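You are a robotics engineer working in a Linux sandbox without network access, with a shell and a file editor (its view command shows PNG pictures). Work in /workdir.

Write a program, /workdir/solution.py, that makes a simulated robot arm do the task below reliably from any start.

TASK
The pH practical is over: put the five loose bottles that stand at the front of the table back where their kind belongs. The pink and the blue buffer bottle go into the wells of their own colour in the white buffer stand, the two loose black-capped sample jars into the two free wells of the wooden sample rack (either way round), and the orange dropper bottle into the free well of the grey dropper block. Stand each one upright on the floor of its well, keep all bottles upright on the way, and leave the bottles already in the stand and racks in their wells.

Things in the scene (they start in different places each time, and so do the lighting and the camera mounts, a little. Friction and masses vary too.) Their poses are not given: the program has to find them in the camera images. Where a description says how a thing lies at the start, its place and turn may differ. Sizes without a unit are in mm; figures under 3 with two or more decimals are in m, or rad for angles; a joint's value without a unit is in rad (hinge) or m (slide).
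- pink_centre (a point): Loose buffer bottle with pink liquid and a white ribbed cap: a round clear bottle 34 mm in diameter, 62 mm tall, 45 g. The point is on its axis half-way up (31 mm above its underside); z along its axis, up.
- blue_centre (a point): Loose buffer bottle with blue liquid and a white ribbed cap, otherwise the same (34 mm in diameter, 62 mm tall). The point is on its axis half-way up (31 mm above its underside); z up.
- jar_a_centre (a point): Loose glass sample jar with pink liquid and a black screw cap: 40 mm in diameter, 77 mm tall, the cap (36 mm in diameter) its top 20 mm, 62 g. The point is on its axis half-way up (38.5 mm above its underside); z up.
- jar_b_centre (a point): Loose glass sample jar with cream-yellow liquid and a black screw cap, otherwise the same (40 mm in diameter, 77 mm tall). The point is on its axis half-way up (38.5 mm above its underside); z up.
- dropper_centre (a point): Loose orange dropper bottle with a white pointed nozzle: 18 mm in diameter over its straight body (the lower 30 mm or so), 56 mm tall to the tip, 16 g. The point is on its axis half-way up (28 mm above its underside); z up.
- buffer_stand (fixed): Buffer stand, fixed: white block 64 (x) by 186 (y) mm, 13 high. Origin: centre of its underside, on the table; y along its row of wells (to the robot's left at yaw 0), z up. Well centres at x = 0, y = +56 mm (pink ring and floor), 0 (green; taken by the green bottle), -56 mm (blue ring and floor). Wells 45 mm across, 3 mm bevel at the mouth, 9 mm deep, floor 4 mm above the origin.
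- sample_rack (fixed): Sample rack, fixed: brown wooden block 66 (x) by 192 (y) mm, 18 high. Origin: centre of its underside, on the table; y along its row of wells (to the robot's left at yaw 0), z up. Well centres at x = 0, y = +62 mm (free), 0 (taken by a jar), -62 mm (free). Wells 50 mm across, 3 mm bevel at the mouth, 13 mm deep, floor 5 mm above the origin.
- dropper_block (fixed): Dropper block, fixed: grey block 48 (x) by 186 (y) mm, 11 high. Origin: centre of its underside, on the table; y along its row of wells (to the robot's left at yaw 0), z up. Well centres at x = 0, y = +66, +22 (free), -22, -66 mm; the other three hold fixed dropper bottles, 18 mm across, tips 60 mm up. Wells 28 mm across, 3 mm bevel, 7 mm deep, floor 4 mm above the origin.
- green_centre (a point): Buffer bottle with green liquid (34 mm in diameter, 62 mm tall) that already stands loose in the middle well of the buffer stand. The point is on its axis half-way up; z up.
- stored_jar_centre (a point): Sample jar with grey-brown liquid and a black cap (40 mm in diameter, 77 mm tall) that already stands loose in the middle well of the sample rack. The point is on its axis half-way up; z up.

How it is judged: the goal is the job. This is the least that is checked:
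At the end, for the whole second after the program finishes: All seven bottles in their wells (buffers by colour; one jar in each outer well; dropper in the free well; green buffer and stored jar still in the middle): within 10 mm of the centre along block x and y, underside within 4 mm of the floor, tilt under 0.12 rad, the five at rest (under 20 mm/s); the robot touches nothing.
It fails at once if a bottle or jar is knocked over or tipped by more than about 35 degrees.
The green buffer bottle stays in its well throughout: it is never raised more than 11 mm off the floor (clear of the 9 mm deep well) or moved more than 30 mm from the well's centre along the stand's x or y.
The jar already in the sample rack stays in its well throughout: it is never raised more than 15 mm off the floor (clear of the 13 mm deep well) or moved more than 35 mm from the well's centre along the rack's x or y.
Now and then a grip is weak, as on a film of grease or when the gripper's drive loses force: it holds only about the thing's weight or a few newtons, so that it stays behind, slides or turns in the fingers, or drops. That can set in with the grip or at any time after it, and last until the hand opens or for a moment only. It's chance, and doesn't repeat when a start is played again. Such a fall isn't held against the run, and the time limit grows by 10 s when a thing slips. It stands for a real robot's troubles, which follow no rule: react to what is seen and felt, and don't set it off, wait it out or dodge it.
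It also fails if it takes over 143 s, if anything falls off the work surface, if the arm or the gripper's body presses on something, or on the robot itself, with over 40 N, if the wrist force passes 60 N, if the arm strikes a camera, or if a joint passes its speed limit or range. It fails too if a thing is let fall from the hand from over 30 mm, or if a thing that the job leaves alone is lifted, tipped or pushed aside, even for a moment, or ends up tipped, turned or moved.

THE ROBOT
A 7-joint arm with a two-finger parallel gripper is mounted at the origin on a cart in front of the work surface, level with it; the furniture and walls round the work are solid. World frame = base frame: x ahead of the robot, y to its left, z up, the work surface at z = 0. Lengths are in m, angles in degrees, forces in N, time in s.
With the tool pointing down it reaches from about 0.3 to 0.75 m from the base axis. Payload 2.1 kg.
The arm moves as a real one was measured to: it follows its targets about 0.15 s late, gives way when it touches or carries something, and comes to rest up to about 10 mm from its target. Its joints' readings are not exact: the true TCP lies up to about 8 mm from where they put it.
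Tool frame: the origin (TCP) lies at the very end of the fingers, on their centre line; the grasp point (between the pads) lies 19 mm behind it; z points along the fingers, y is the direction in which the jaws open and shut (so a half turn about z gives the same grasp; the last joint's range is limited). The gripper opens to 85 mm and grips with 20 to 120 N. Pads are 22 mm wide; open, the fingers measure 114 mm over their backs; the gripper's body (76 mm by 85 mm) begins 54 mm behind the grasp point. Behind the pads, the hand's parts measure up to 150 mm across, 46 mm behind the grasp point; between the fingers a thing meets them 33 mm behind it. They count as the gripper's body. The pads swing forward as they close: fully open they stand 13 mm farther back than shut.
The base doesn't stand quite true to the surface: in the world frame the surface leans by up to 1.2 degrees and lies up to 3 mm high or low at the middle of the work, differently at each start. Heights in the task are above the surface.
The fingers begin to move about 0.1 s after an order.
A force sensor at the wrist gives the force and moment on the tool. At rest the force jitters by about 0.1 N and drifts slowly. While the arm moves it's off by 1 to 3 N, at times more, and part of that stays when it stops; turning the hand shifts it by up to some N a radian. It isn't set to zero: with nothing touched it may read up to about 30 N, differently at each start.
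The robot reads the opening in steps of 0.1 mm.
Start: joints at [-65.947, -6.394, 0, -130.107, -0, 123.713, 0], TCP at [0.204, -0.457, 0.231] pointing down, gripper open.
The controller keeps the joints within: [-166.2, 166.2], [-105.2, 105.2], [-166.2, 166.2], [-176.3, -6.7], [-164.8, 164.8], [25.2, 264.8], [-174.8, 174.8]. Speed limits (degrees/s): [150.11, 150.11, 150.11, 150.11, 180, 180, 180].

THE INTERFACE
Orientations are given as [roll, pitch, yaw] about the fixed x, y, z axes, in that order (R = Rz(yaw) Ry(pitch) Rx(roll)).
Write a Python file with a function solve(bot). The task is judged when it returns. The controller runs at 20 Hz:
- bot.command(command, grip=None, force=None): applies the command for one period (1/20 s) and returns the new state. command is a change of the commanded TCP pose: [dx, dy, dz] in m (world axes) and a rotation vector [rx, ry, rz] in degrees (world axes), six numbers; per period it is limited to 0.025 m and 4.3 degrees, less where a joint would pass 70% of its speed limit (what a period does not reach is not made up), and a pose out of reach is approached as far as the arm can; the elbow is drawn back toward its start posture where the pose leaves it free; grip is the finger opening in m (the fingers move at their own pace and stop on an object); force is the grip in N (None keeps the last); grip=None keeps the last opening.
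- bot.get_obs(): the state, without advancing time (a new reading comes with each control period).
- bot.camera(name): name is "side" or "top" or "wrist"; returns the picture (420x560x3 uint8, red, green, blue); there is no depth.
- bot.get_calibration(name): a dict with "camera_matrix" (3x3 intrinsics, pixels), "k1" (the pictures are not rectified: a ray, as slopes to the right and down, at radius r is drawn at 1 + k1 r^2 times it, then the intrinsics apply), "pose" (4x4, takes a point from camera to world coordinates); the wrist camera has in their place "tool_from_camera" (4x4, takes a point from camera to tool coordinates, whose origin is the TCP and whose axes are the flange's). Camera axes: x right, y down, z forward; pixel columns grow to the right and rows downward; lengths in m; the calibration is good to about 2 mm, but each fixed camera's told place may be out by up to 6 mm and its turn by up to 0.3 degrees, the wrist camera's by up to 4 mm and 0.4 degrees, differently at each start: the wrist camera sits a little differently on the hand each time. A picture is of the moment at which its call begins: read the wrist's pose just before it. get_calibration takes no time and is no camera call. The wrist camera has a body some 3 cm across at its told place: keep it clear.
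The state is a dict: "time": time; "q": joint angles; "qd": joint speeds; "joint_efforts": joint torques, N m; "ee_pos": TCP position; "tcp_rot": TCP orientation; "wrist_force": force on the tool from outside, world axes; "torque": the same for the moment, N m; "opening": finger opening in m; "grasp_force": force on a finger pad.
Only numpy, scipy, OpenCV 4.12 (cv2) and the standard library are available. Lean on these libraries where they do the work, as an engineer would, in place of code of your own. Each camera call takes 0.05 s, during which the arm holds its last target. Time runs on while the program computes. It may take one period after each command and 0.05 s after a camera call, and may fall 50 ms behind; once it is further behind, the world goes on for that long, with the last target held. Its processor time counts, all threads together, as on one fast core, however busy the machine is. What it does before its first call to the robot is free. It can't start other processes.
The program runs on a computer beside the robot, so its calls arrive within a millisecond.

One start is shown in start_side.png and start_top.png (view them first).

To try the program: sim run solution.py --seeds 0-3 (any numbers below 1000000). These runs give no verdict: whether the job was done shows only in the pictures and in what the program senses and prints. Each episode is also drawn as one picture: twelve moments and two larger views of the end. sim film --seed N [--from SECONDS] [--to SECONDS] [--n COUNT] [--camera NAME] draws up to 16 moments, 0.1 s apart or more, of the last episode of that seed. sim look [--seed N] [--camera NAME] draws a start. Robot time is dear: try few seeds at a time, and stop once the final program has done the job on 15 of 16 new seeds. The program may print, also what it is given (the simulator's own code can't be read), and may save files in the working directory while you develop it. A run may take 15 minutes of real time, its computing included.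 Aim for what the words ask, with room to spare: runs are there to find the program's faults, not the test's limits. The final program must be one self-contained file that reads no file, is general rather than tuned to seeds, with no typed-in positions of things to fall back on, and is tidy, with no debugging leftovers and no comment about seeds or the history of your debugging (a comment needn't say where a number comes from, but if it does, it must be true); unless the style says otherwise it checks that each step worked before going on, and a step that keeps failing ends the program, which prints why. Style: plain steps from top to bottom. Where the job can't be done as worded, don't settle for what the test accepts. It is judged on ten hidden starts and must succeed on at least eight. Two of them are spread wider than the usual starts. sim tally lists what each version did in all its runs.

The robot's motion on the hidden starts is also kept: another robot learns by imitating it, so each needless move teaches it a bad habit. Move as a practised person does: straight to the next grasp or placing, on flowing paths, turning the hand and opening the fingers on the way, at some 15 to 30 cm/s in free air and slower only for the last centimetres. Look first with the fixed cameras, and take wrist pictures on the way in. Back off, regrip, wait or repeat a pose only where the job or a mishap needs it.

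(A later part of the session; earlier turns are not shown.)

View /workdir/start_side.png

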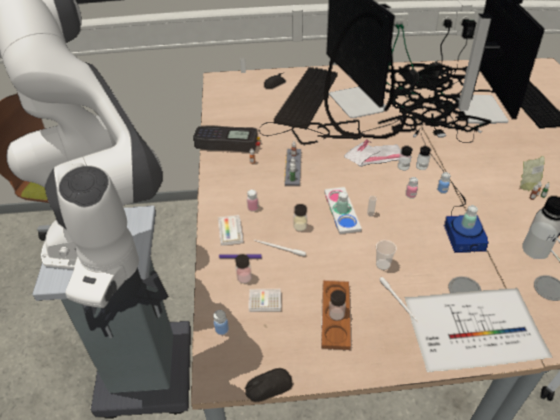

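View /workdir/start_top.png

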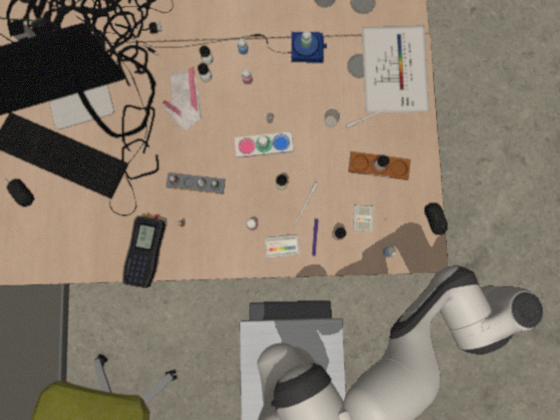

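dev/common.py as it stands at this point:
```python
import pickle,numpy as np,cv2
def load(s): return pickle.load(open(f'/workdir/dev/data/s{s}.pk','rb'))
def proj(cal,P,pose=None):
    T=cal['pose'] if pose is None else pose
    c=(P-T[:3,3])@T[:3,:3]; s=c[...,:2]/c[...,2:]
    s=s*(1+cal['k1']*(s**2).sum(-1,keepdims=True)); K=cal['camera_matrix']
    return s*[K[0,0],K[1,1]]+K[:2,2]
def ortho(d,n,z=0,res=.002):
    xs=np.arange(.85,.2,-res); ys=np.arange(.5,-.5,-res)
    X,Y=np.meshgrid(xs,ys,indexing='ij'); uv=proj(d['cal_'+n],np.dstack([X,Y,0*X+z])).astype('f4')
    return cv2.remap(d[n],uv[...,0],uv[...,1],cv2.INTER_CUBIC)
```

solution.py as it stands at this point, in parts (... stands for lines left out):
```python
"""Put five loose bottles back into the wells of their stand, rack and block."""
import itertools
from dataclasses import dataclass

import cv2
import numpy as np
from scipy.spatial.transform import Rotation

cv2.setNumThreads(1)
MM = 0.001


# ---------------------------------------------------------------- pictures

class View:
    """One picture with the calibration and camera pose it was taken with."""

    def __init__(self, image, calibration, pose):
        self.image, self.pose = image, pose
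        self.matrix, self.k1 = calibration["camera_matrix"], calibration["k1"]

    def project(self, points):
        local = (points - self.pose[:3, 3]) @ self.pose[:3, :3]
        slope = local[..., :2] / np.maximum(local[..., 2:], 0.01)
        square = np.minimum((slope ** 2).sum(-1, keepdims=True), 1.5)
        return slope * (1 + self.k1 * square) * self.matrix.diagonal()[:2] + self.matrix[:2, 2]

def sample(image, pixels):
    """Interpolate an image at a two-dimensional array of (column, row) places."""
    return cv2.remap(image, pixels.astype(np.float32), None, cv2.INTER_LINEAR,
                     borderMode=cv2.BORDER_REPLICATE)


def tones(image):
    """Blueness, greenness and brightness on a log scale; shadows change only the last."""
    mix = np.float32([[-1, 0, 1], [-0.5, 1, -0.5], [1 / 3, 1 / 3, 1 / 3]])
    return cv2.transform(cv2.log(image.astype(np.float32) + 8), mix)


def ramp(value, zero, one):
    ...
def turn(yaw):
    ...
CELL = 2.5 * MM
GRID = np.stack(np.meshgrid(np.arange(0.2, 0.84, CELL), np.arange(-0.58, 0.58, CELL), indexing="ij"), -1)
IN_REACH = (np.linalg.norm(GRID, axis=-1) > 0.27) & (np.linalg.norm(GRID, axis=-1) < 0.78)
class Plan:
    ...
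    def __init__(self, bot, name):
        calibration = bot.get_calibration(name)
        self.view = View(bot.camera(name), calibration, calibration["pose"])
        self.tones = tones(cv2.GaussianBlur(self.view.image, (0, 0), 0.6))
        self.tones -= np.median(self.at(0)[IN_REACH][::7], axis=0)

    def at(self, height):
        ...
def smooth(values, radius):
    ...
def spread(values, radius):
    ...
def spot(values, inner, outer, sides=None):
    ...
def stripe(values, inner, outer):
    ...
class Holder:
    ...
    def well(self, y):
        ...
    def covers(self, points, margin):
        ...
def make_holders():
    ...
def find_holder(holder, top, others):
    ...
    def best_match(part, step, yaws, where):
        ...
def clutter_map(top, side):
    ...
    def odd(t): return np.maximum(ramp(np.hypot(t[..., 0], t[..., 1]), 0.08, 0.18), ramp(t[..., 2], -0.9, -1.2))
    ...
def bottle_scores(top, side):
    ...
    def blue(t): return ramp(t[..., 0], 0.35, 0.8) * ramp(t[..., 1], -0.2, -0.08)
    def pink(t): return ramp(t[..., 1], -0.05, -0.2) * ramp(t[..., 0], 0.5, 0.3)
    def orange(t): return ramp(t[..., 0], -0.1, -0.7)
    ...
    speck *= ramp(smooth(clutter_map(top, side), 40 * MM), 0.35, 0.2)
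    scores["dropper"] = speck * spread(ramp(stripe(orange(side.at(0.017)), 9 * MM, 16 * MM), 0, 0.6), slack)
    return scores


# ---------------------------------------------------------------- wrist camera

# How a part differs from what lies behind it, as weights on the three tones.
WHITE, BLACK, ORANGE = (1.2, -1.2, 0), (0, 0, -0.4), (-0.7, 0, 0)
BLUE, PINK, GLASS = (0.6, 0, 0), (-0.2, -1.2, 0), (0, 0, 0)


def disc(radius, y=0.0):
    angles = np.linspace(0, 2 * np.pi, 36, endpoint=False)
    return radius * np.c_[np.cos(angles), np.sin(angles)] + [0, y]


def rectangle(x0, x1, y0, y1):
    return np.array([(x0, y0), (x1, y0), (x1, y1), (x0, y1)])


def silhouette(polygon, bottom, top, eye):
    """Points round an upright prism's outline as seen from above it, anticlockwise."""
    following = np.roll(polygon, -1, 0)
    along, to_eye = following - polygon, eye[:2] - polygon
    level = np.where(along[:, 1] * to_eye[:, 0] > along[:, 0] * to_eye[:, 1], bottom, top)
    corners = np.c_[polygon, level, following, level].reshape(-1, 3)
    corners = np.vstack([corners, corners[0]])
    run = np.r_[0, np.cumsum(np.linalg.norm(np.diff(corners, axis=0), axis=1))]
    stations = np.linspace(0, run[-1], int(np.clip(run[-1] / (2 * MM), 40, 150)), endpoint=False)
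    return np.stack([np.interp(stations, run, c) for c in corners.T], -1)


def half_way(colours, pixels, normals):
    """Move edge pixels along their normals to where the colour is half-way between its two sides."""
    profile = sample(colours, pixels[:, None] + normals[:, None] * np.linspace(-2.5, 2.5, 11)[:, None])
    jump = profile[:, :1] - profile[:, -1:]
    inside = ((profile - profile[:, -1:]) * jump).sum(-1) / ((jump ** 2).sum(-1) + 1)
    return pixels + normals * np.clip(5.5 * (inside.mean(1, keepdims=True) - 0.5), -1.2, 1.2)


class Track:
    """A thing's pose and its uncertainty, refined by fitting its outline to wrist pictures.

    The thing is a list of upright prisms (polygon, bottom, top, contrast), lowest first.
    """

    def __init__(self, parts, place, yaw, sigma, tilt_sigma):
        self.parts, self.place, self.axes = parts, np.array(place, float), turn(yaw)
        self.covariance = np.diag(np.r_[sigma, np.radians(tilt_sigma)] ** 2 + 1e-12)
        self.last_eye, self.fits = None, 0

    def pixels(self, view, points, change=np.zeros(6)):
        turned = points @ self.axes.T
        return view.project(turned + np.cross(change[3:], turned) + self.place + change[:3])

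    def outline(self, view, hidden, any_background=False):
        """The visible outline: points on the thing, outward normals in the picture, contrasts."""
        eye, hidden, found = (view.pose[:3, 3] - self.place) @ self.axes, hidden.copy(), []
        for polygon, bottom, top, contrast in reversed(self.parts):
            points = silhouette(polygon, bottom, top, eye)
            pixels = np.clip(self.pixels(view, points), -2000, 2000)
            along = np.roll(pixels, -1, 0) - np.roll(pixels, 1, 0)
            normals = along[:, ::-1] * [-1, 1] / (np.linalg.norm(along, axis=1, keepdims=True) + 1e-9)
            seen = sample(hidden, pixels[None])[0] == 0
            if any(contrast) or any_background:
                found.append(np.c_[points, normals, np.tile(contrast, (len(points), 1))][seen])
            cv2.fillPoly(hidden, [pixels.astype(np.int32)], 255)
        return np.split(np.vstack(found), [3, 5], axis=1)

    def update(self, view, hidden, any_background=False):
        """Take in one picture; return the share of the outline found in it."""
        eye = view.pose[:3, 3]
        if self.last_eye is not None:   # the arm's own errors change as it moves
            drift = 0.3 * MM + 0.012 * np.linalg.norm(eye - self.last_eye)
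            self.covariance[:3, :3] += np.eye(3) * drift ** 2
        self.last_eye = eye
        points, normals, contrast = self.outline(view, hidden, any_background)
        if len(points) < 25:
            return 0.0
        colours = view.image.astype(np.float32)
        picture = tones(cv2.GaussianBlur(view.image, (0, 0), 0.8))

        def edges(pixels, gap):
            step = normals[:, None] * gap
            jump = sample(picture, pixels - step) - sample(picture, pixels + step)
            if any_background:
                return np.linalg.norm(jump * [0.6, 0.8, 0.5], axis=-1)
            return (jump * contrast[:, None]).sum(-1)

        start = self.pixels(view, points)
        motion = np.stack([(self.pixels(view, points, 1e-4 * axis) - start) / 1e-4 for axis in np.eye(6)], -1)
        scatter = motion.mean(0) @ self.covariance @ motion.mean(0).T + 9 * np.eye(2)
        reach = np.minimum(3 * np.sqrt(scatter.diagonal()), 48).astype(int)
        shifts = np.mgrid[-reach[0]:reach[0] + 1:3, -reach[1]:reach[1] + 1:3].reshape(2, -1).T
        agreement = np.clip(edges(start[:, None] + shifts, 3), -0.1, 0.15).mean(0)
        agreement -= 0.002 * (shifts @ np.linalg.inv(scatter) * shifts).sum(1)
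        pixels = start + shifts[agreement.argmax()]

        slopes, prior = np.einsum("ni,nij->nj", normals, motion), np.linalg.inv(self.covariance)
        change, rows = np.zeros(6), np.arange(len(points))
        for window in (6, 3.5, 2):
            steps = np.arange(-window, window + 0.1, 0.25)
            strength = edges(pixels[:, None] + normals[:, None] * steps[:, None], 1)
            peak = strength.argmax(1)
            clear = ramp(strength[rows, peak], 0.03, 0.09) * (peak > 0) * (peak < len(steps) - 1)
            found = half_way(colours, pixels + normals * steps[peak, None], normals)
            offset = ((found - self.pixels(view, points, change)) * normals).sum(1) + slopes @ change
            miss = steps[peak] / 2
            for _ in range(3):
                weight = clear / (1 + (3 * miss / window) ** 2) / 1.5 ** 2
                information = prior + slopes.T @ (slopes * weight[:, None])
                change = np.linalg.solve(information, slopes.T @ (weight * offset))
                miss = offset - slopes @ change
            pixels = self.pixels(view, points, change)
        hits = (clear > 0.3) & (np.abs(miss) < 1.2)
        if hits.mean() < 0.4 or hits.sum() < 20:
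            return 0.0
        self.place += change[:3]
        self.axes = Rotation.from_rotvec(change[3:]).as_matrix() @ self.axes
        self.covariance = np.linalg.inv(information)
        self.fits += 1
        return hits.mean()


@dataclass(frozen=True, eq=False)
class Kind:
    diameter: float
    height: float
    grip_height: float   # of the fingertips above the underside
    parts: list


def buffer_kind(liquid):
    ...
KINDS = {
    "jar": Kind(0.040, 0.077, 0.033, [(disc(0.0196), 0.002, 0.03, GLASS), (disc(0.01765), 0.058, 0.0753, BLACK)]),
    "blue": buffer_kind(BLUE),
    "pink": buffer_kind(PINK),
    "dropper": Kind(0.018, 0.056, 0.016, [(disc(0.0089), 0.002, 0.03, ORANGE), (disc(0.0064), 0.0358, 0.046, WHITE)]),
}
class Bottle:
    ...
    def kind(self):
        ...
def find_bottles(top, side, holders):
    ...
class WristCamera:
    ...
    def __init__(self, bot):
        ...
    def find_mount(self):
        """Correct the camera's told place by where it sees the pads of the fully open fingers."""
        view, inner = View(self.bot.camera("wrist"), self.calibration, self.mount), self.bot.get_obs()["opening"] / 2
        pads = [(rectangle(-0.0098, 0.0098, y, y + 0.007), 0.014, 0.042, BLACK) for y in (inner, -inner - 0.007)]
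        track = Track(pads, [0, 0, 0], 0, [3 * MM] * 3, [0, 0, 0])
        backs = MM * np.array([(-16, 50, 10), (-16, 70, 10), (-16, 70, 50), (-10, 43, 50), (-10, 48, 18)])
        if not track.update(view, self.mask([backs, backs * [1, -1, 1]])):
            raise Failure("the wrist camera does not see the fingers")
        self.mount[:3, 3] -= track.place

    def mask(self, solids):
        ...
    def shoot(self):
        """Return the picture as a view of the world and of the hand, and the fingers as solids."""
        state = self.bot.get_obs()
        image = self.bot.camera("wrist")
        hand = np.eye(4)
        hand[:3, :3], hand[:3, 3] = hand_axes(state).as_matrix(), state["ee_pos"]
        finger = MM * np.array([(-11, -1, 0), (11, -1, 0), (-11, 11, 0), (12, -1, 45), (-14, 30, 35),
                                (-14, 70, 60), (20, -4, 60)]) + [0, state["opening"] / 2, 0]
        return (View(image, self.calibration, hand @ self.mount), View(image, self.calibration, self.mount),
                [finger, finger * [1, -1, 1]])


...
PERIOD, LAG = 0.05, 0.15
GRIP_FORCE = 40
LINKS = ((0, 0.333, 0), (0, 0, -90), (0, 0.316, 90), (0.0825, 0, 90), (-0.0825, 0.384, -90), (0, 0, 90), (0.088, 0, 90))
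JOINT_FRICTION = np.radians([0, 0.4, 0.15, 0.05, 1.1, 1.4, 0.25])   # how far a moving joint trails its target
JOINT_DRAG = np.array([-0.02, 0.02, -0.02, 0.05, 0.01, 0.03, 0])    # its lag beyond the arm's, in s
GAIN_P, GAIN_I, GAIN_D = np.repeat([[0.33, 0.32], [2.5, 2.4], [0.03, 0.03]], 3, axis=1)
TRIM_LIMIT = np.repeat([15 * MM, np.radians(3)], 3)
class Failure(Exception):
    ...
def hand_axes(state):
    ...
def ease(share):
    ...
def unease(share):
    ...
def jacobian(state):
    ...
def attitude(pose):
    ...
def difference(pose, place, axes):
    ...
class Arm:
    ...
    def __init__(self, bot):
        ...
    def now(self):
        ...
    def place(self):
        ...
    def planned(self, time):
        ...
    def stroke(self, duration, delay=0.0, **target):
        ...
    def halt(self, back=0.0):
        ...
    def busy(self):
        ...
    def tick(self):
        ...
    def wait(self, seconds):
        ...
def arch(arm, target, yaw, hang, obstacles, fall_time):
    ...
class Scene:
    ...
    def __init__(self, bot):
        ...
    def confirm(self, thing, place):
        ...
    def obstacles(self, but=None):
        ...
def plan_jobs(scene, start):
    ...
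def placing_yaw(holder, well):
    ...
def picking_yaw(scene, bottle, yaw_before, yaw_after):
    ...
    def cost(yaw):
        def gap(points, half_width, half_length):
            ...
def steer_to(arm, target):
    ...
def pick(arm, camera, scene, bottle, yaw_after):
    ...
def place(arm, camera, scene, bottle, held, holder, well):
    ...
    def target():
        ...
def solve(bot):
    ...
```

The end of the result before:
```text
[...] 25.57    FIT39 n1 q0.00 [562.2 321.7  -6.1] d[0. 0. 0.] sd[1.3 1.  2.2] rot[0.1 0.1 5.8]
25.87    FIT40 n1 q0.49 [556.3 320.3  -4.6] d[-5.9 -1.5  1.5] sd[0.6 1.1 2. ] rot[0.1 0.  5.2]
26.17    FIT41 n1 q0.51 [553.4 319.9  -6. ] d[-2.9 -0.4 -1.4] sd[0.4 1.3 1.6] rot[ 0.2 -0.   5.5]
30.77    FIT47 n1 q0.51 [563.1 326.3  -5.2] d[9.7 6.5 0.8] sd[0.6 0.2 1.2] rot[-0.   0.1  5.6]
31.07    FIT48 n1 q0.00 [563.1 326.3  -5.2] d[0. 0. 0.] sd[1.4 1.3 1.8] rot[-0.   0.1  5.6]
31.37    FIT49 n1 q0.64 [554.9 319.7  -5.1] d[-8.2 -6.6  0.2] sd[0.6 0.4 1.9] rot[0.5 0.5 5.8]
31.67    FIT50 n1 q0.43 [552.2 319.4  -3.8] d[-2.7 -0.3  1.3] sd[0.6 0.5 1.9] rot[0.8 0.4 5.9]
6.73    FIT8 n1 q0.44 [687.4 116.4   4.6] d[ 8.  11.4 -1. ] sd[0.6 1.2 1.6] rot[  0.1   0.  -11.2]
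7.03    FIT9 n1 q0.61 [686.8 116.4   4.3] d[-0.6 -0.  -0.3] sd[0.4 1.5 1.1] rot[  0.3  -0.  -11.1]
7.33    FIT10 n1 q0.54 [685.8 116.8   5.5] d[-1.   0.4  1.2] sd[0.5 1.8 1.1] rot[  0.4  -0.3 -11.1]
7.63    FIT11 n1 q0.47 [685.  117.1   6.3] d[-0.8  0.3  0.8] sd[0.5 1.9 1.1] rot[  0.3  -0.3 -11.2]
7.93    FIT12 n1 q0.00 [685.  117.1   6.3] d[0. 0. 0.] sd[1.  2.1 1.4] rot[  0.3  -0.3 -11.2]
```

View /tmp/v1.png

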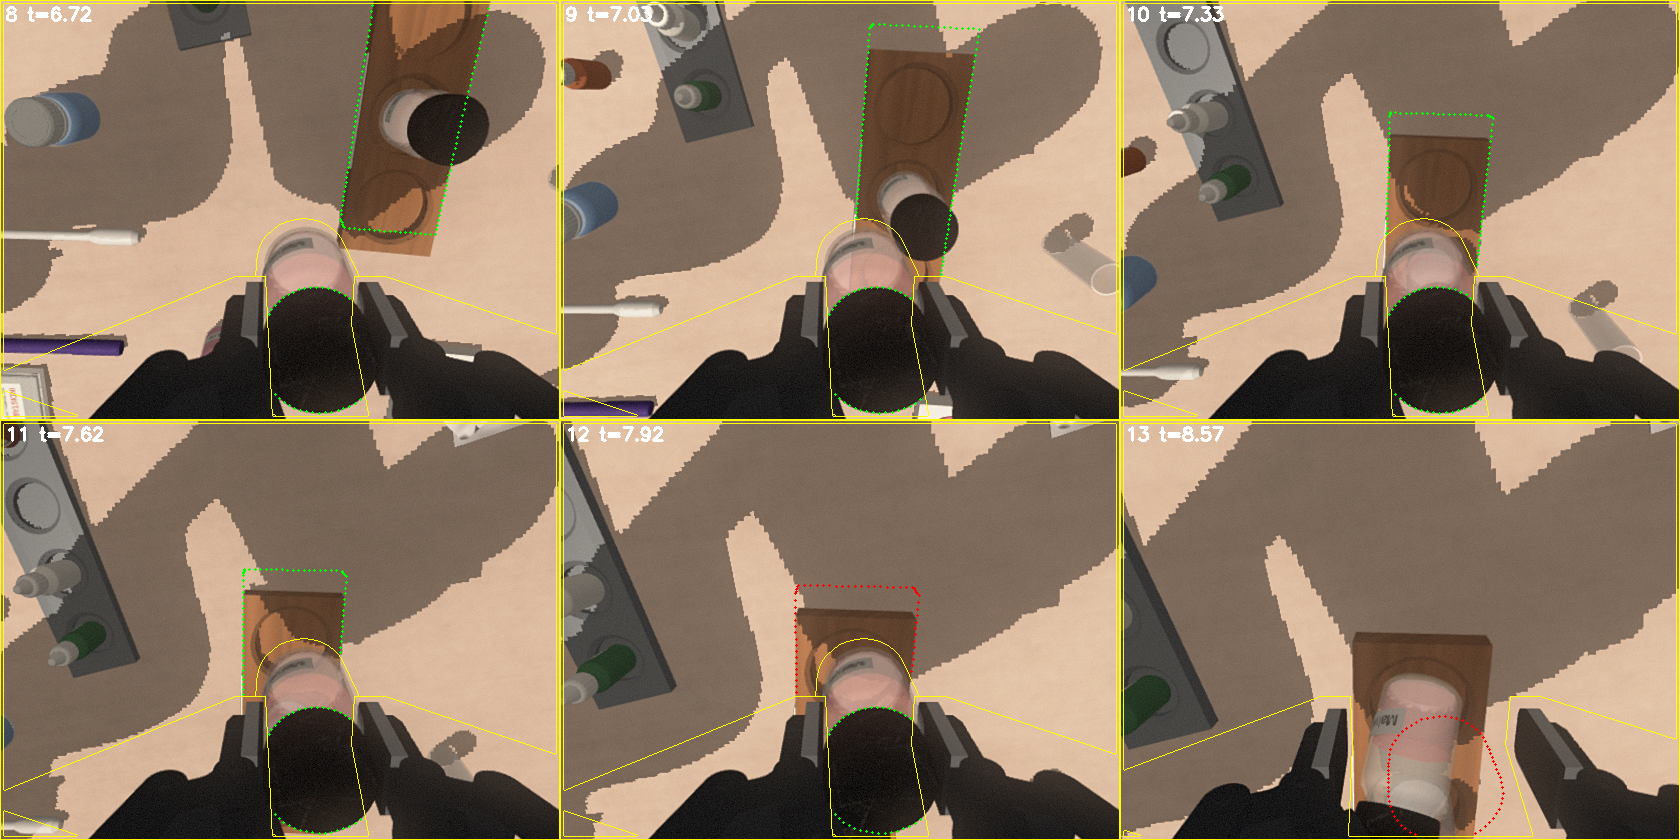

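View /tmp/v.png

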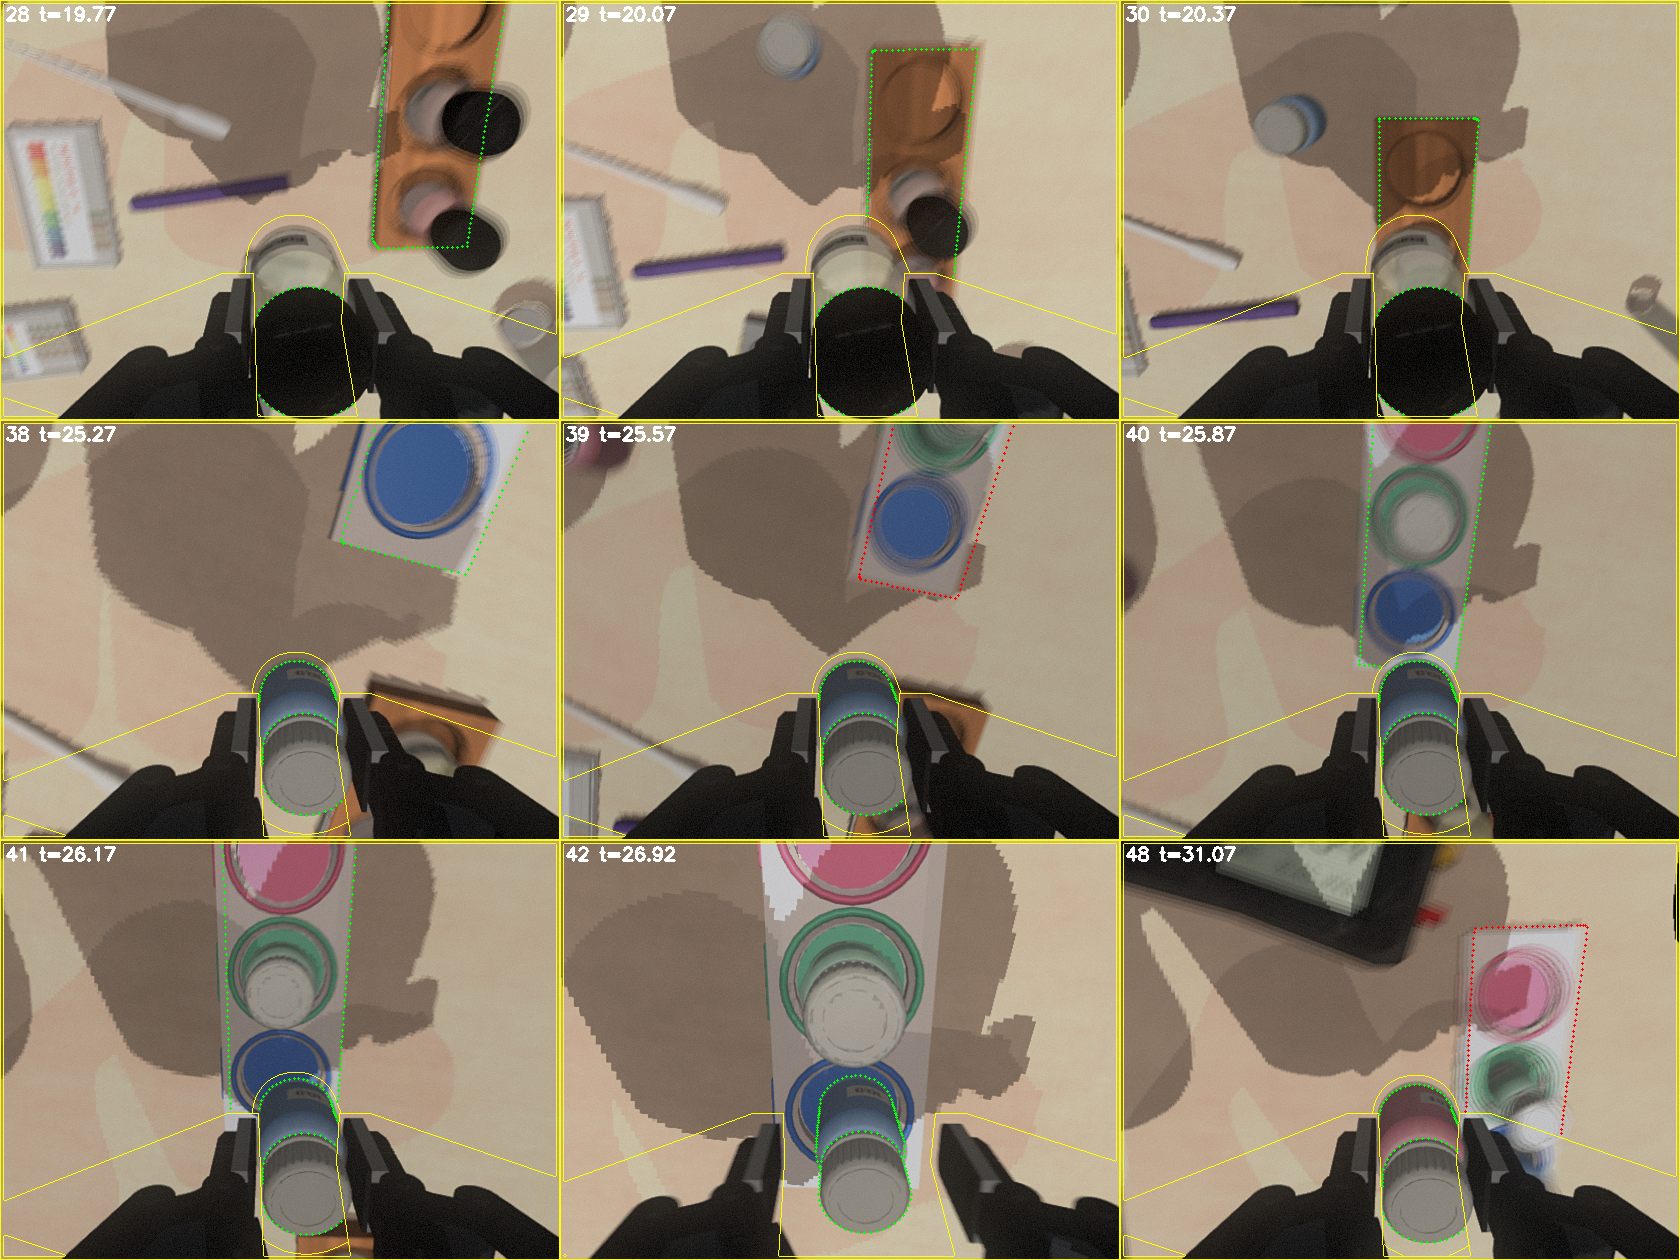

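```bash
cd /workdir; mkdir -p dev/set1; cp dev/data/r{0,1,3,5,6,7,8,9,10,11,12,13,14,15}.pk dev/set1/; cat > dev/lag.py <<'E'
import sys,pickle; sys.path.insert(0,'/workdir')
from solution import *
np.set_printoptions(precision=1,suppress=True,linewidth=200)
def vel(o): return jacobian(o)@np.radians(o['qd'])
for s in (0,1,6,7,8,9,10,12,13,14,15):
    L=pickle.load(open(f'/workdir/dev/set1/r{s}.pk','rb'));G={};out=[]
    for f in L['fits'][1:]:
        if len(f['parts'])==2 and f['before'][0][0]>.2: G.setdefault((round(f['parts'][0][0][0,0],4),f['parts'][0][3],f['id']),[]).append(f)
    for g in G.values():
        g=[f for f in g if f['t']<g[0]['t']+2.5]
        if len(g)<3: continue
        r=[]
        for f in g:
            _,o,im=L['pics'][f['pic']];t=Track(f['parts'],g[-1]['place'],0,[.008,.008,.0005],[.1,.1,0])
            if t.update(View(im,L['cal']['wrist'],f['pose']),f['hidden']):
                v=vel(o);r.append((t.place,v[:3]+np.cross(v[3:],t.place-o['ee_pos'])))
        if len(r)>2:
            P=np.array([a[:2] for a,b in r]);V=np.array([b[:2] for a,b in r]);P-=P.mean(0);V-=V.mean(0);out.append((P*V).sum()/(V*V).sum()*1e3)
    print(s,np.array(out))
E
python3 dev/lag.py
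```

```text
0 [-16.3   3.5  -2.9]
1 [-15.5  -9.1  -3.3  -3.9]
6 [-20.4  -3.   -0.7   2.    1.9]
7 [-8.2 -3.4 -7.  -4.3 -0.7]
8 [-9.   3.3]
9 [-12.6   5.3  -1.7  -4.6]
10 [-11.1  -1.3  -6.4  -9.9  -1. ]
12 [-11.2  -2.2  -7.6  -5.   -0.4]
13 [-10.5  -7.2  -2.4]
14 [-15.1 -10.   -1.4  -0.6  -1.3]
15 [11.9 22.1  6.1 11.6]
```

```bash
cd /workdir; python3 - <<'E'
s=open('solution.py').read()
a=s.index('# How a part differs'); b=s.index('@dataclass(frozen=True')
s=s[:a]+'''# How a part differs from what lies behind it, as weights on the three tones.
WHITE, BLACK, ORANGE = (1.2, -1.2, 0), (0, 0, -0.25), (-0.8, 0, 0)
BLUE, PINK, CLEAR = (0.6, 0, 0), (-0.2, -1.2, 0), (0, 0, 0)


def cylinder(radius, bottom, top):
    angles = np.linspace(0, 2 * np.pi, 36, endpoint=False)
    return np.array([(radius * np.cos(a), radius * np.sin(a), z) for z in (bottom, top) for a in angles])


def box(xs, ys, zs):
    return np.array(list(itertools.product(xs, ys, zs)))


def half_way(colours, pixels, normals):
    """Move edge pixels along their normals to where the colour is half-way between its two sides."""
    profile = sample(colours, pixels[:, None] + normals[:, None] * np.linspace(-2.5, 2.5, 11)[:, None])
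    jump = profile[:, :1] - profile[:, -1:]
    inside = ((profile - profile[:, -1:]) * jump).sum(-1) / ((jump ** 2).sum(-1) + 1)
    return pixels + normals * np.clip(5.5 * (inside.mean(1, keepdims=True) - 0.5), -1.2, 1.2)


class Track:
    """A thing's pose and its uncertainty, refined by fitting its outline to wrist pictures.

    The thing is a list of convex parts (corners, contrast), the farthest from the camera first.
    """

    def __init__(self, parts, place, axes, sigma_mm, sigma_degrees):
        self.parts, self.place, self.axes = parts, np.array(place, float), axes
        self.covariance = np.diag(np.r_[np.multiply(sigma_mm, MM), np.radians(sigma_degrees)] ** 2 + 1e-12)
        self.last_eye, self.fits = None, 0

    def pixels(self, view, points, change=np.zeros(6)):
        turned = points @ self.axes.T
        return view.project(turned + np.cross(change[3:], turned) + self.place + change[:3])

    def outline(self, view, hidden, any_background):
        """The visible outline: points on the thing, outward normals in the picture, contrasts."""
        hidden, found = hidden.copy(), []
        for corners, contrast in reversed(self.parts):
            hull = cv2.convexHull(np.float32(self.pixels(view, corners)), clockwise=True, returnPoints=False)[:, 0]
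            loop = corners[np.append(hull, hull[0])]
            run = np.r_[0, np.cumsum(np.linalg.norm(np.diff(self.pixels(view, loop), axis=0), axis=1))]
            stations = np.linspace(0, run[-1], int(np.clip(run[-1] / 4, 40, 150)), endpoint=False)
            points = np.stack([np.interp(stations, run, c) for c in loop.T], -1)
            pixels = np.clip(self.pixels(view, points), -2000, 2000)
            along = np.roll(pixels, -1, 0) - np.roll(pixels, 1, 0)
            normals = along[:, ::-1] * [-1, 1] / (np.linalg.norm(along, axis=1, keepdims=True) + 1e-9)
            seen = (sample(hidden, pixels[None])[0] == 0) & (any(contrast) or any_background)
            found.append(np.c_[points, normals, np.tile(contrast, (len(points), 1))][seen])
            cv2.fillPoly(hidden, [pixels.astype(np.int32)], 255)
        return np.split(np.vstack(found), [3, 5], axis=1)

    def fit(self, view, hidden, prior, any_background):
        """Fit one picture; return the pose change, its covariance and the share of the outline found."""
        points, normals, contrast = self.outline(view, hidden, any_background)
        if len(points) < 25:
            return None, None, 0.0
        start, picture = self.pixels(view, points), view.tones
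        ground = np.median(sample(picture, (start + 30 * normals)[None])[0], axis=0)

        def edges(pixels, gap):
            inner, outer = (sample(picture, pixels + side * normals[:, None]) - ground for side in (-gap, gap))
            if any_background:
                return np.linalg.norm((inner - outer) * [0.6, 0.8, 0.5], axis=-1)
            inner, outer = (np.clip(np.einsum("nki,ni->nk", t, contrast), -0.05, 0.33) for t in (inner, outer))
            return inner - outer

        # Slide the whole outline to where it agrees best with the picture.
        motion = np.stack([(self.pixels(view, points, 1e-4 * axis) - start) / 1e-4 for axis in np.eye(6)], -1)
        scatter = motion.mean(0) @ prior @ motion.mean(0).T + (9 if any_background else 64) * np.eye(2)
        reach = np.minimum(np.sqrt(scatter.diagonal()), 16).astype(int)
        shifts = 3 * np.mgrid[-reach[0]:reach[0] + 1, -reach[1]:reach[1] + 1].reshape(2, -1).T
        agreement = np.clip(edges(start[:, None] + shifts, 4), -0.1, 0.2).mean(0)
        agreement -= 0.001 * (shifts @ np.linalg.inv(scatter) * shifts).sum(1)
        pixels = start + shifts[agreement.argmax()]

        # Pull each point to the nearest edge and solve for the pose, giving outliers little weight.
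        slopes, change = np.einsum("ni,nij->nj", normals, motion), np.zeros(6)
        for window in (7, 4, 2):
            steps = np.arange(-window, window + 0.1, 0.5)
            strength = edges(pixels[:, None] + normals[:, None] * steps[:, None], 1.5)
            peak = strength.argmax(1)
            clear = ramp(strength.max(1), 0.03, 0.1) * (np.abs(steps[peak]) < window)
            found = half_way(view.colours, pixels + normals * steps[peak, None], normals)
            offset = ((found - self.pixels(view, points, change)) * normals).sum(1) + slopes @ change
            miss = steps[peak] / 2
            for _ in range(3):
                weight = clear / (1 + (3 * miss / window) ** 2) / 1.5 ** 2
                covariance = np.linalg.inv(np.linalg.inv(prior) + slopes.T @ (slopes * weight[:, None]))
                change = covariance @ slopes.T @ (weight * offset)
                miss = offset - slopes @ change
            pixels = self.pixels(view, points, change)
        hits = (clear > 0.3) & (np.abs(miss) < 1.3)
        return change, covariance, hits.mean() if hits.sum() >= 20 else 0.0

    def update(self, view, hidden, any_background=False):
        """Take in one picture; return the share of the outline found in it, or 0 if it was too little."""
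        eye, blur = view.pose[:3, 3], np.r_[0.025 * view.velocity, 0, 0, 0]
        shifts_only = np.diag([1, 1, 1, 0, 0, 0])
        if self.last_eye is not None:   # the arm's own errors change as it moves
            self.covariance += shifts_only * (0.4 * MM + 0.012 * min(np.linalg.norm(eye - self.last_eye), 0.1)) ** 2
        self.last_eye = eye
        doubt = np.outer(blur, blur) + shifts_only * ((0.5 * MM) ** 2 + 0.15 * blur @ blur)
        slack = shifts_only * (3 * MM) ** 2 * (not any_background)
        change, covariance, share = self.fit(view, hidden, self.covariance + doubt + slack, any_background)
        if share < 0.42:
            return 0.0
        if change @ np.linalg.solve(self.covariance + doubt + covariance, change) > 12:
            self.covariance += np.outer(change, change)   # the nearer, newer picture overrules the old ones
        gain = self.covariance @ np.linalg.inv(self.covariance + doubt)
        self.covariance += gain @ covariance @ gain.T - gain @ self.covariance
        change = gain @ change
        self.place = self.place + change[:3]
        self.axes = Rotation.from_rotvec(change[3:]).as_matrix() @ self.axes
        self.fits += 1
        return share


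'''+s[b:]
import re
s=re.sub(r"\(disc\(([\d.]+)\), ([\d.]+), ([\d.]+), (\w+)\)",r"(cylinder(\1, \2, \3), \4)",s).replace("GLASS","CLEAR")
def rep(a,b):
    global s
    assert s.count(a)>=1,a
    s=s.replace(a,b)
rep('''    def __init__(self, image, calibration, pose):
        self.image, self.pose = image, pose
        self.matrix, self.k1 = calibration["camera_matrix"], calibration["k1"]
''','''    def __init__(self, image, calibration, pose, velocity=np.zeros(3)):
        self.image, self.pose, self.velocity = image, pose, velocity
        self.matrix, self.k1 = calibration["camera_matrix"], calibration["k1"]

    @cached_property
    def colours(self):
        return self.image.astype(np.float32)

    @cached_property
    def tones(self):
        """Blueness, greenness and brightness on a log scale; shadows change only the last."""
        mix = np.float32([[-1, 0, 1], [-0.5, 1, -0.5], [1 / 3, 1 / 3, 1 / 3]])
        return cv2.transform(cv2.log(cv2.GaussianBlur(self.colours, (0, 0), 0.7) + 8), mix)
''')
a=s.index('def tones(image)'); b=s.index('def ramp'); s=s[:a]+s[b:]
rep("self.tones = tones(cv2.GaussianBlur(self.view.image, (0, 0), 0.6))","self.tones = self.view.tones.copy()")
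rep("from dataclasses import dataclass\n","from dataclasses import dataclass\nfrom functools import cached_property\n")
rep("(rectangle(-0.0098, 0.0098, y, y + 0.007), 0.014, 0.042, BLACK)","(box((-0.0098, 0.0098), (y, y + 0.007), (0.014, 0.042)), BLACK)")
rep("Track(pads, [0, 0, 0], 0, [3 * MM] * 3, [0, 0, 0])","Track(pads, [0, 0, 0], np.eye(3), [3, 3, 3], [0, 0, 0])")
rep("View(image, self.calibration, hand @ self.mount)",'View(image, self.calibration, hand @ self.mount, (jacobian(state) @ np.radians(state["qd"]))[:3])')
open('solution.py','w').write(s)
E
cat > dev/t8.py <<'E'
import sys,pickle,time; sys.path.insert(0,'/workdir')
from solution import *
from common import load
np.set_printoptions(precision=1,suppress=True,linewidth=200)
class B:
    def __init__(s,cal): s.cal=cal
    def camera(s,n): return s.im
    def get_obs(s): return s.o
    def get_calibration(s,n): return s.cal
rng=np.random.default_rng(0)
for s in map(int,sys.argv[1:]):
    L=pickle.load(open(f'/workdir/dev/set1/r{s}.pk','rb'));G=[]
    b=B(L['cal']['wrist']);_,b.o,b.im=L['pics'][0];c=WristCamera(b);c.find_mount()
    for f in L['fits'][1:]:
        if f['before'][0][0]>.2:
            if not G or G[-1][-1]['id']!=f['id'] or f['t']-G[-1][-1]['t']>.5: G.append([])
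            G[-1].append(f)
    for g in G:
        if len(g)<2: continue
        P=g[0]['parts'];yaw=np.arctan2(*g[-1]['axes'][1::-1,0])
        if len(P)==1:
            x,y=P[0][0][2];co=box((-x,x),(-y,y),(0,P[0][2]));n={32:'stand',33:'rack',24:'block'}[round(x*1e3)]
            if n=='block': co[:4,2]=np.maximum(co[:4,2],.009)
            parts=[(co,ORANGE if n=='rack' else WHITE)];w=((L['pics'][g[-1]['pic']][1]['ee_pos']-g[-1]['place'])@g[-1]['axes'])*[0,1,0];n+='+-'[int(w[1]<0)]
        else:
            r=P[0][0][0,0];n='jar' if r>.019 else 'dropper' if r<.01 else 'blue' if P[0][3][0]>0 else 'pink';parts=KINDS[n].parts;w=np.zeros(3)
        V=[]
        for f in g: _,b.o,b.im=L['pics'][f['pic']];V.append((c.shoot()[0],f['hidden']))
        out=[];Q=[];t0=time.process_time()
        for k in range(8):
            t=Track(parts,g[-1]['place']+rng.uniform(-1,1,3)*[.015,.015,.007],turn(yaw+rng.normal()*.02),[10,10,5],[.7,.7,2*(len(P)==1)])
            Q.append([t.update(*v) for v in V]);out.append(t.place+t.axes@w-g[-1]['place']-g[-1]['axes']@w)
        out=np.array(out)*1e3;print(s,n.ljust(8),'new-old',np.median(out,0),'spread',np.abs(out-np.median(out,0)).max(0),'sd',np.sqrt(t.covariance.diagonal()[:3])*1e3,(np.mean(Q,0)*100).astype(int))
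E
cd dev; export OMP_NUM_THREADS=1; (python3 t8.py 6 7 >/tmp/1 & python3 t8.py 9 10 >/tmp/2 & python3 t8.py 12 13 >/tmp/3 & python3 t8.py 14 15 >/tmp/4; wait); cat /tmp/{1,2,3,4}
```

```text
6 pink     new-old [-0.8 -0.5  0.7] spread [0.2 0.2 1.7] sd [1.3 1.4 2.6] [63 62 64 64 70]
6 stand+   new-old [ 0.2 -0.7 -0.1] spread [0.1 0.5 0.4] sd [1.  1.  1.6] [77 81 88 76 87]
6 pink     new-old [-3.3  7.   2.4] spread [11.3 18.8  6.6] sd [10.2 10.2  5.4] [0 0 0 0 0 0]
6 stand-   new-old [ 0.2 -0.7 -1. ] spread [0.5 2.2 0.8] sd [1.3 2.9 1.7] [64 68 73 84]
6 jar      new-old [ 0.2 -0.4 -0.5] spread [0.1 0.1 0.6] sd [1.3 1.3 1.7] [  0 100 100 100]
6 rack+    new-old [ 0.  -0.4 -0.6] spread [0.1 0.1 0.3] sd [1.  0.9 1.7] [  0   0  99 100 100]
6 jar      new-old [ 0.1 -0.3 -0.4] spread [0.1 0.1 0.4] sd [1.2 1.3 1.4] [  0   0  87 100 100]
6 rack-    new-old [-0.2  0.3  0.1] spread [0.1 0.1 0.3] sd [1.1 1.9 1.5] [ 62  67  90  97 100]
6 dropper  new-old [ 0.4 -0.5 -0.2] spread [0.3 0.4 0.7] sd [1.  1.1 2. ] [35 67 75 93 86]
6 block+   new-old [-0.1  0.1 -0.3] spread [0.2 0.3 0.6] sd [1.2 1.5 1.8] [ 0 78 86 84]
7 jar      new-old [-0.2 -1.2 -1.1] spread [0.2 0.1 0.6] sd [1.5 1.5 2.2] [100 100 100 100  98]
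7 rack-    new-old [ 0.1 -0.2  0.1] spread [0.2 1.1 0.6] sd [1.  2.6 1.8] [ 35  64  86 100 100]
7 jar      new-old [-0.1 -0.5 -0.5] spread [0.2 0.3 0.4] sd [1.1 1.3 1.4] [  0  98 100 100]
7 rack+    new-old [-0.  -0.4 -0.3] spread [0.  0.  0.2] sd [0.9 0.9 1.6] [  0  18 100 100 100]
7 dropper  new-old [ 0.2 -0.8 -0.2] spread [0.1 0.2 0.6] sd [1.2 1.2 2.2] [69 83 89 85]
7 block+   new-old [ 0.1 -0.   0.6] spread [0.2 0.2 0.3] sd [1.1 1.1 1.5] [75 95 92 89]
7 blue     new-old [-0.1 -0.3 -0.2] spread [0.1 0.1 0.5] sd [1.  0.9 1.6] [67 66 68 72]
7 stand-   new-old [ 0.2  0.1 -0.4] spread [0.2 1.7 0.7] sd [1.2 3.6 1.6] [32 83 87 86]
7 pink     new-old [-1.  -0.2 -0.9] spread [1.3 1.2 3.7] sd [1.3 1.2 2.2] [68 62 62 67]
7 stand+   new-old [ 0.3 -0.2 -0.5] spread [0.1 0.1 0.2] sd [1.  1.  1.5] [63 74 86 81 93]
9 blue     new-old [-0.4 -0.9  0.2] spread [0.2 0.2 1.8] sd [1.3 1.3 2.6] [63 60 65 67 75]
9 stand-   new-old [ 1.  -0.3 -1.9] spread [0.3 0.3 0.4] sd [1.7 2.1 1.8] [85 72 80 85]
9 jar      new-old [-0.1 -0.  -0.4] spread [0.1 0.1 0.3] sd [1.2 1.1 1.3] [ 98  99 100 100]
9 rack-    new-old [ 0.4 -0.7 -0. ] spread [0.1 0.3 0.3] sd [1.2 2.5 1.7] [  0  99 100  97  97]
9 pink     new-old [ 0.   0.1 -0.9] spread [0.2 0.1 0.4] sd [1.1 1.  1.8] [67 69 67 68]
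9 stand+   new-old [-0.1  0.6 -0.4] spread [0.1 0.2 0.3] sd [1.  1.1 1.4] [ 0  0 92 83 79]
9 dropper  new-old [-0.1  0.3  0.7] spread [0.2 0.5 2.8] sd [1.1 1.3 2.4] [19 73 83 84]
10 jar      new-old [-0.3 -0.9 -0.9] spread [0.2 0.2 0.5] sd [1.5 1.5 2.2] [100 100 100 100  99]
10 rack-    new-old [ 0.4  0.2 -0.2] spread [0.1 0.1 0.4] sd [1.5 1.4 1.8] [ 82  72  90 100]
10 jar      new-old [ 0.2 -0.5 -0.5] spread [0.2 0.1 0.2] sd [1.2 1.2 1.4] [ 88 100 100 100]
10 rack+    new-old [ 0.3 -0.1 -0.5] spread [0.2 0.2 0.8] sd [1.2 1.2 1.8] [42 65 99 98]
10 pink     new-old [-0.2 -0.5  1. ] spread [0.2 0.3 1.6] sd [1.2 1.5 1.9] [ 0 65 65 71]
10 stand+   new-old [-0.1  0.1  0.6] spread [0.2 0.1 1.1] sd [1.2 1.  1.8] [95 90 85 93]
10 dropper  new-old [-0.4  1.1  1.8] spread [0.1 0.1 0.8] sd [1.2 1.2 2. ] [91 87 78 85]
10 block+   new-old [-0.1  0.1  0.4] spread [0.3 0.1 0.4] sd [1.4 1.1 1.7] [80 87 96 94]
10 blue     new-old [ 0.1 -0.2 -0.1] spread [0.1 0.1 0.6] sd [1.1 1.  1.4] [73 74 75 75]
10 stand-   new-old [-0.   0.2 -0.9] spread [0.1 1.8 0.4] sd [1.4 5.6 1.5] [78 87 82 85]
12 jar      new-old [ 0.1 -1.2 -0.5] spread [0.2 0.1 0.8] sd [1.4 1.5 2.2] [100 100 100 100 100]
12 rack-    new-old [ 0.2 -0.1 -1.2] spread [0.3 0.4 1.1] sd [1.  1.2 1.7] [ 44  63  71 100]
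12 jar      new-old [ 0.2 -0.7 -0.4] spread [0.2 0.4 0.5] sd [1.3 1.3 1.7] [  7  98 100  99]
12 rack+    new-old [-0.1 -0.6 -0.3] spread [0.1 0.  0.3] sd [0.9 0.9 1.7] [  0  12  98 100 100]
12 dropper  new-old [ 0.1 -0.4 -0.9] spread [0.1 0.1 0.9] sd [1.1 1.1 2. ] [81 91 88 86]
12 block+   new-old [-0.  -0.3  0.4] spread [0.2 0.2 0.4] sd [1.2 1.2 1.5] [80 97 97 88]
12 pink     new-old [ 0.1 -0.1 -0.7] spread [0.1 0.2 1.2] sd [1.  0.9 1.6] [67 60 62 67]
12 stand+   new-old [-0.1 -0.2  0.3] spread [0.2 0.1 0.3] sd [1.  1.2 1.4] [ 0  0 90 89 91]
12 blue     new-old [ 0.5 -0.  -0.2] spread [0.2 0.2 0.3] sd [1.3 1.1 1.6] [67 70 64 71]
12 stand-   new-old [-0.2  0.3 -0.9] spread [0.5 1.5 0.4] sd [1.4 4.5 1.6] [77 83 83 88]
13 pink     new-old [-0.4 -0.7  1.3] spread [0.2 0.2 1. ] sd [1.4 1.4 2.6] [66 67 66 71 71]
13 stand+   new-old [ 0.4 -0.5  0.1] spread [0.1 0.2 0.2] sd [1.  1.1 1.6] [79 78 85 87 86]
13 blue     new-old [0.1 0.1 0.1] spread [0.1 0.1 0.5] sd [1.  0.9 1.5] [68 64 72 72]
13 stand-   new-old [ 0.  -0.1  0.8] spread [0.7 1.2 1. ] sd [2.  5.  1.6] [79 68 84 83]
13 jar      new-old [ 0.2 -0.3 -0.8] spread [0.2 0.2 0.5] sd [1.2 1.2 1.5] [ 31   0 100 100]
13 rack-    new-old [ 0.1 -0.1 -0.1] spread [0.2 0.3 0.3] sd [1.4 2.  1.5] [ 90  73  93 100]
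13 jar      new-old [ 2.4  1.3 -1.8] spread [8.7 8.5 8.7] sd [10.2 10.2  5.4] [0 0 0 0 0 0]
13 block+   new-old [ 0.7 -0.4  0.1] spread [0.3 0.4 0.3] sd [1.4 1.6 1.8] [90 97 99 91]
13 jar      new-old [ 0.2 -0.2 -0.2] spread [0.2 0.1 0.3] sd [1.1 1.1 1.4] [ 92 100 100 100]
13 rack+    new-old [ 0.1 -0.2 -0.4] spread [0.1 0.1 0.3] sd [0.9 1.  1.7] [  0   9 100  99 100]
14 jar      new-old [-0.5 -0.8 -0.1] spread [0.2 0.1 0.7] sd [1.4 1.5 2.2] [100 100 100 100 100]
14 rack+    new-old [ -2.7 -13.9   0.3] spread [ 7.7 38.3  1.9] sd [1.  1.1 1.7] [48 80 86 80 75]
14 dropper  new-old [ 0.1 -0.6 -0.3] spread [0.2 0.3 1. ] sd [1.3 1.3 2.3] [76 84 89 91]
14 block+   new-old [ 0.1 -0.2  0.4] spread [0.1 1.  0.3] sd [1.1 1.1 1.6] [87 87 98 94]
14 blue     new-old [-0.  -0.2 -0.9] spread [0.  0.2 0.8] sd [0.9 1.1 1.6] [ 0 64 73 73]
14 stand-   new-old [-0.2 -1.  -0.2] spread [0.1 1.8 0.8] sd [1.4 5.1 1.5] [90 79 79 82]
14 jar      new-old [-0.1 -0.2 -0.3] spread [0.1 0.1 0.4] sd [1.2 1.2 1.5] [ 54  75  99 100]
14 rack-    new-old [ 0.5  0.2 -0.2] spread [0.2 0.1 0.2] sd [1.4 1.5 1.5] [ 99  95 100 100]
14 pink     new-old [ 0.1 -0.3 -0.8] spread [0.1 0.4 1. ] sd [1.2 1.2 2. ] [ 0 54 67 72]
14 stand+   new-old [ 0.  -0.5  0.3] spread [0.3 0.3 1.5] sd [1.4 1.2 2.1] [88 90 76 87]
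15 jar      new-old [-0.2 -1.6 -2.3] spread [0.2 0.1 1.2] sd [1.5 1.5 2.5] [ 59  57 100 100  90]
15 rack-    new-old [-0.4 -0.1  1.1] spread [0.1 0.2 0. ] sd [1.1 2.4 1.7] [ 94  89 100 100 100]
15 dropper  new-old [-0.3  0.2  0.3] spread [0.2 0.3 1.2] sd [1.3 1.4 2.6] [56  0  0 81]
15 block+   new-old [-0.2 -0.2  0.4] spread [0.2 0.2 1. ] sd [1.2 1.4 1.7] [ 0 49 91 94]
15 jar      new-old [-0.6 -0.3  0.8] spread [0.1 0.1 0.6] sd [1.  1.1 1.3] [  0   0  78 100 100]
15 rack+    new-old [-0.8  2.1  7.3] spread [0.3 0.5 1.6] sd [1.1 1.1 1.9] [37 73 99 98 99]
15 jar      new-old [ 2.4  1.3 -1.8] spread [8.7 8.5 8.7] sd [10.2 10.2  5.3] [0 0 0 0 0]
15 stand-   new-old [ 1.1 -0.2  6. ] spread [2.8 3.6 9.4] sd [1.2 3.1 2.1] [69 22 62 70]
15 pink     new-old [-0.3 -0.1  0.6] spread [0.3 0.4 1.6] sd [1.1 1.  1.7] [42  0 53 69]
15 stand+   new-old [-2.   2.7 13. ] spread [0.4 0.5 3.1] sd [1.4 1.3 1.8] [42 55 87 91]
```

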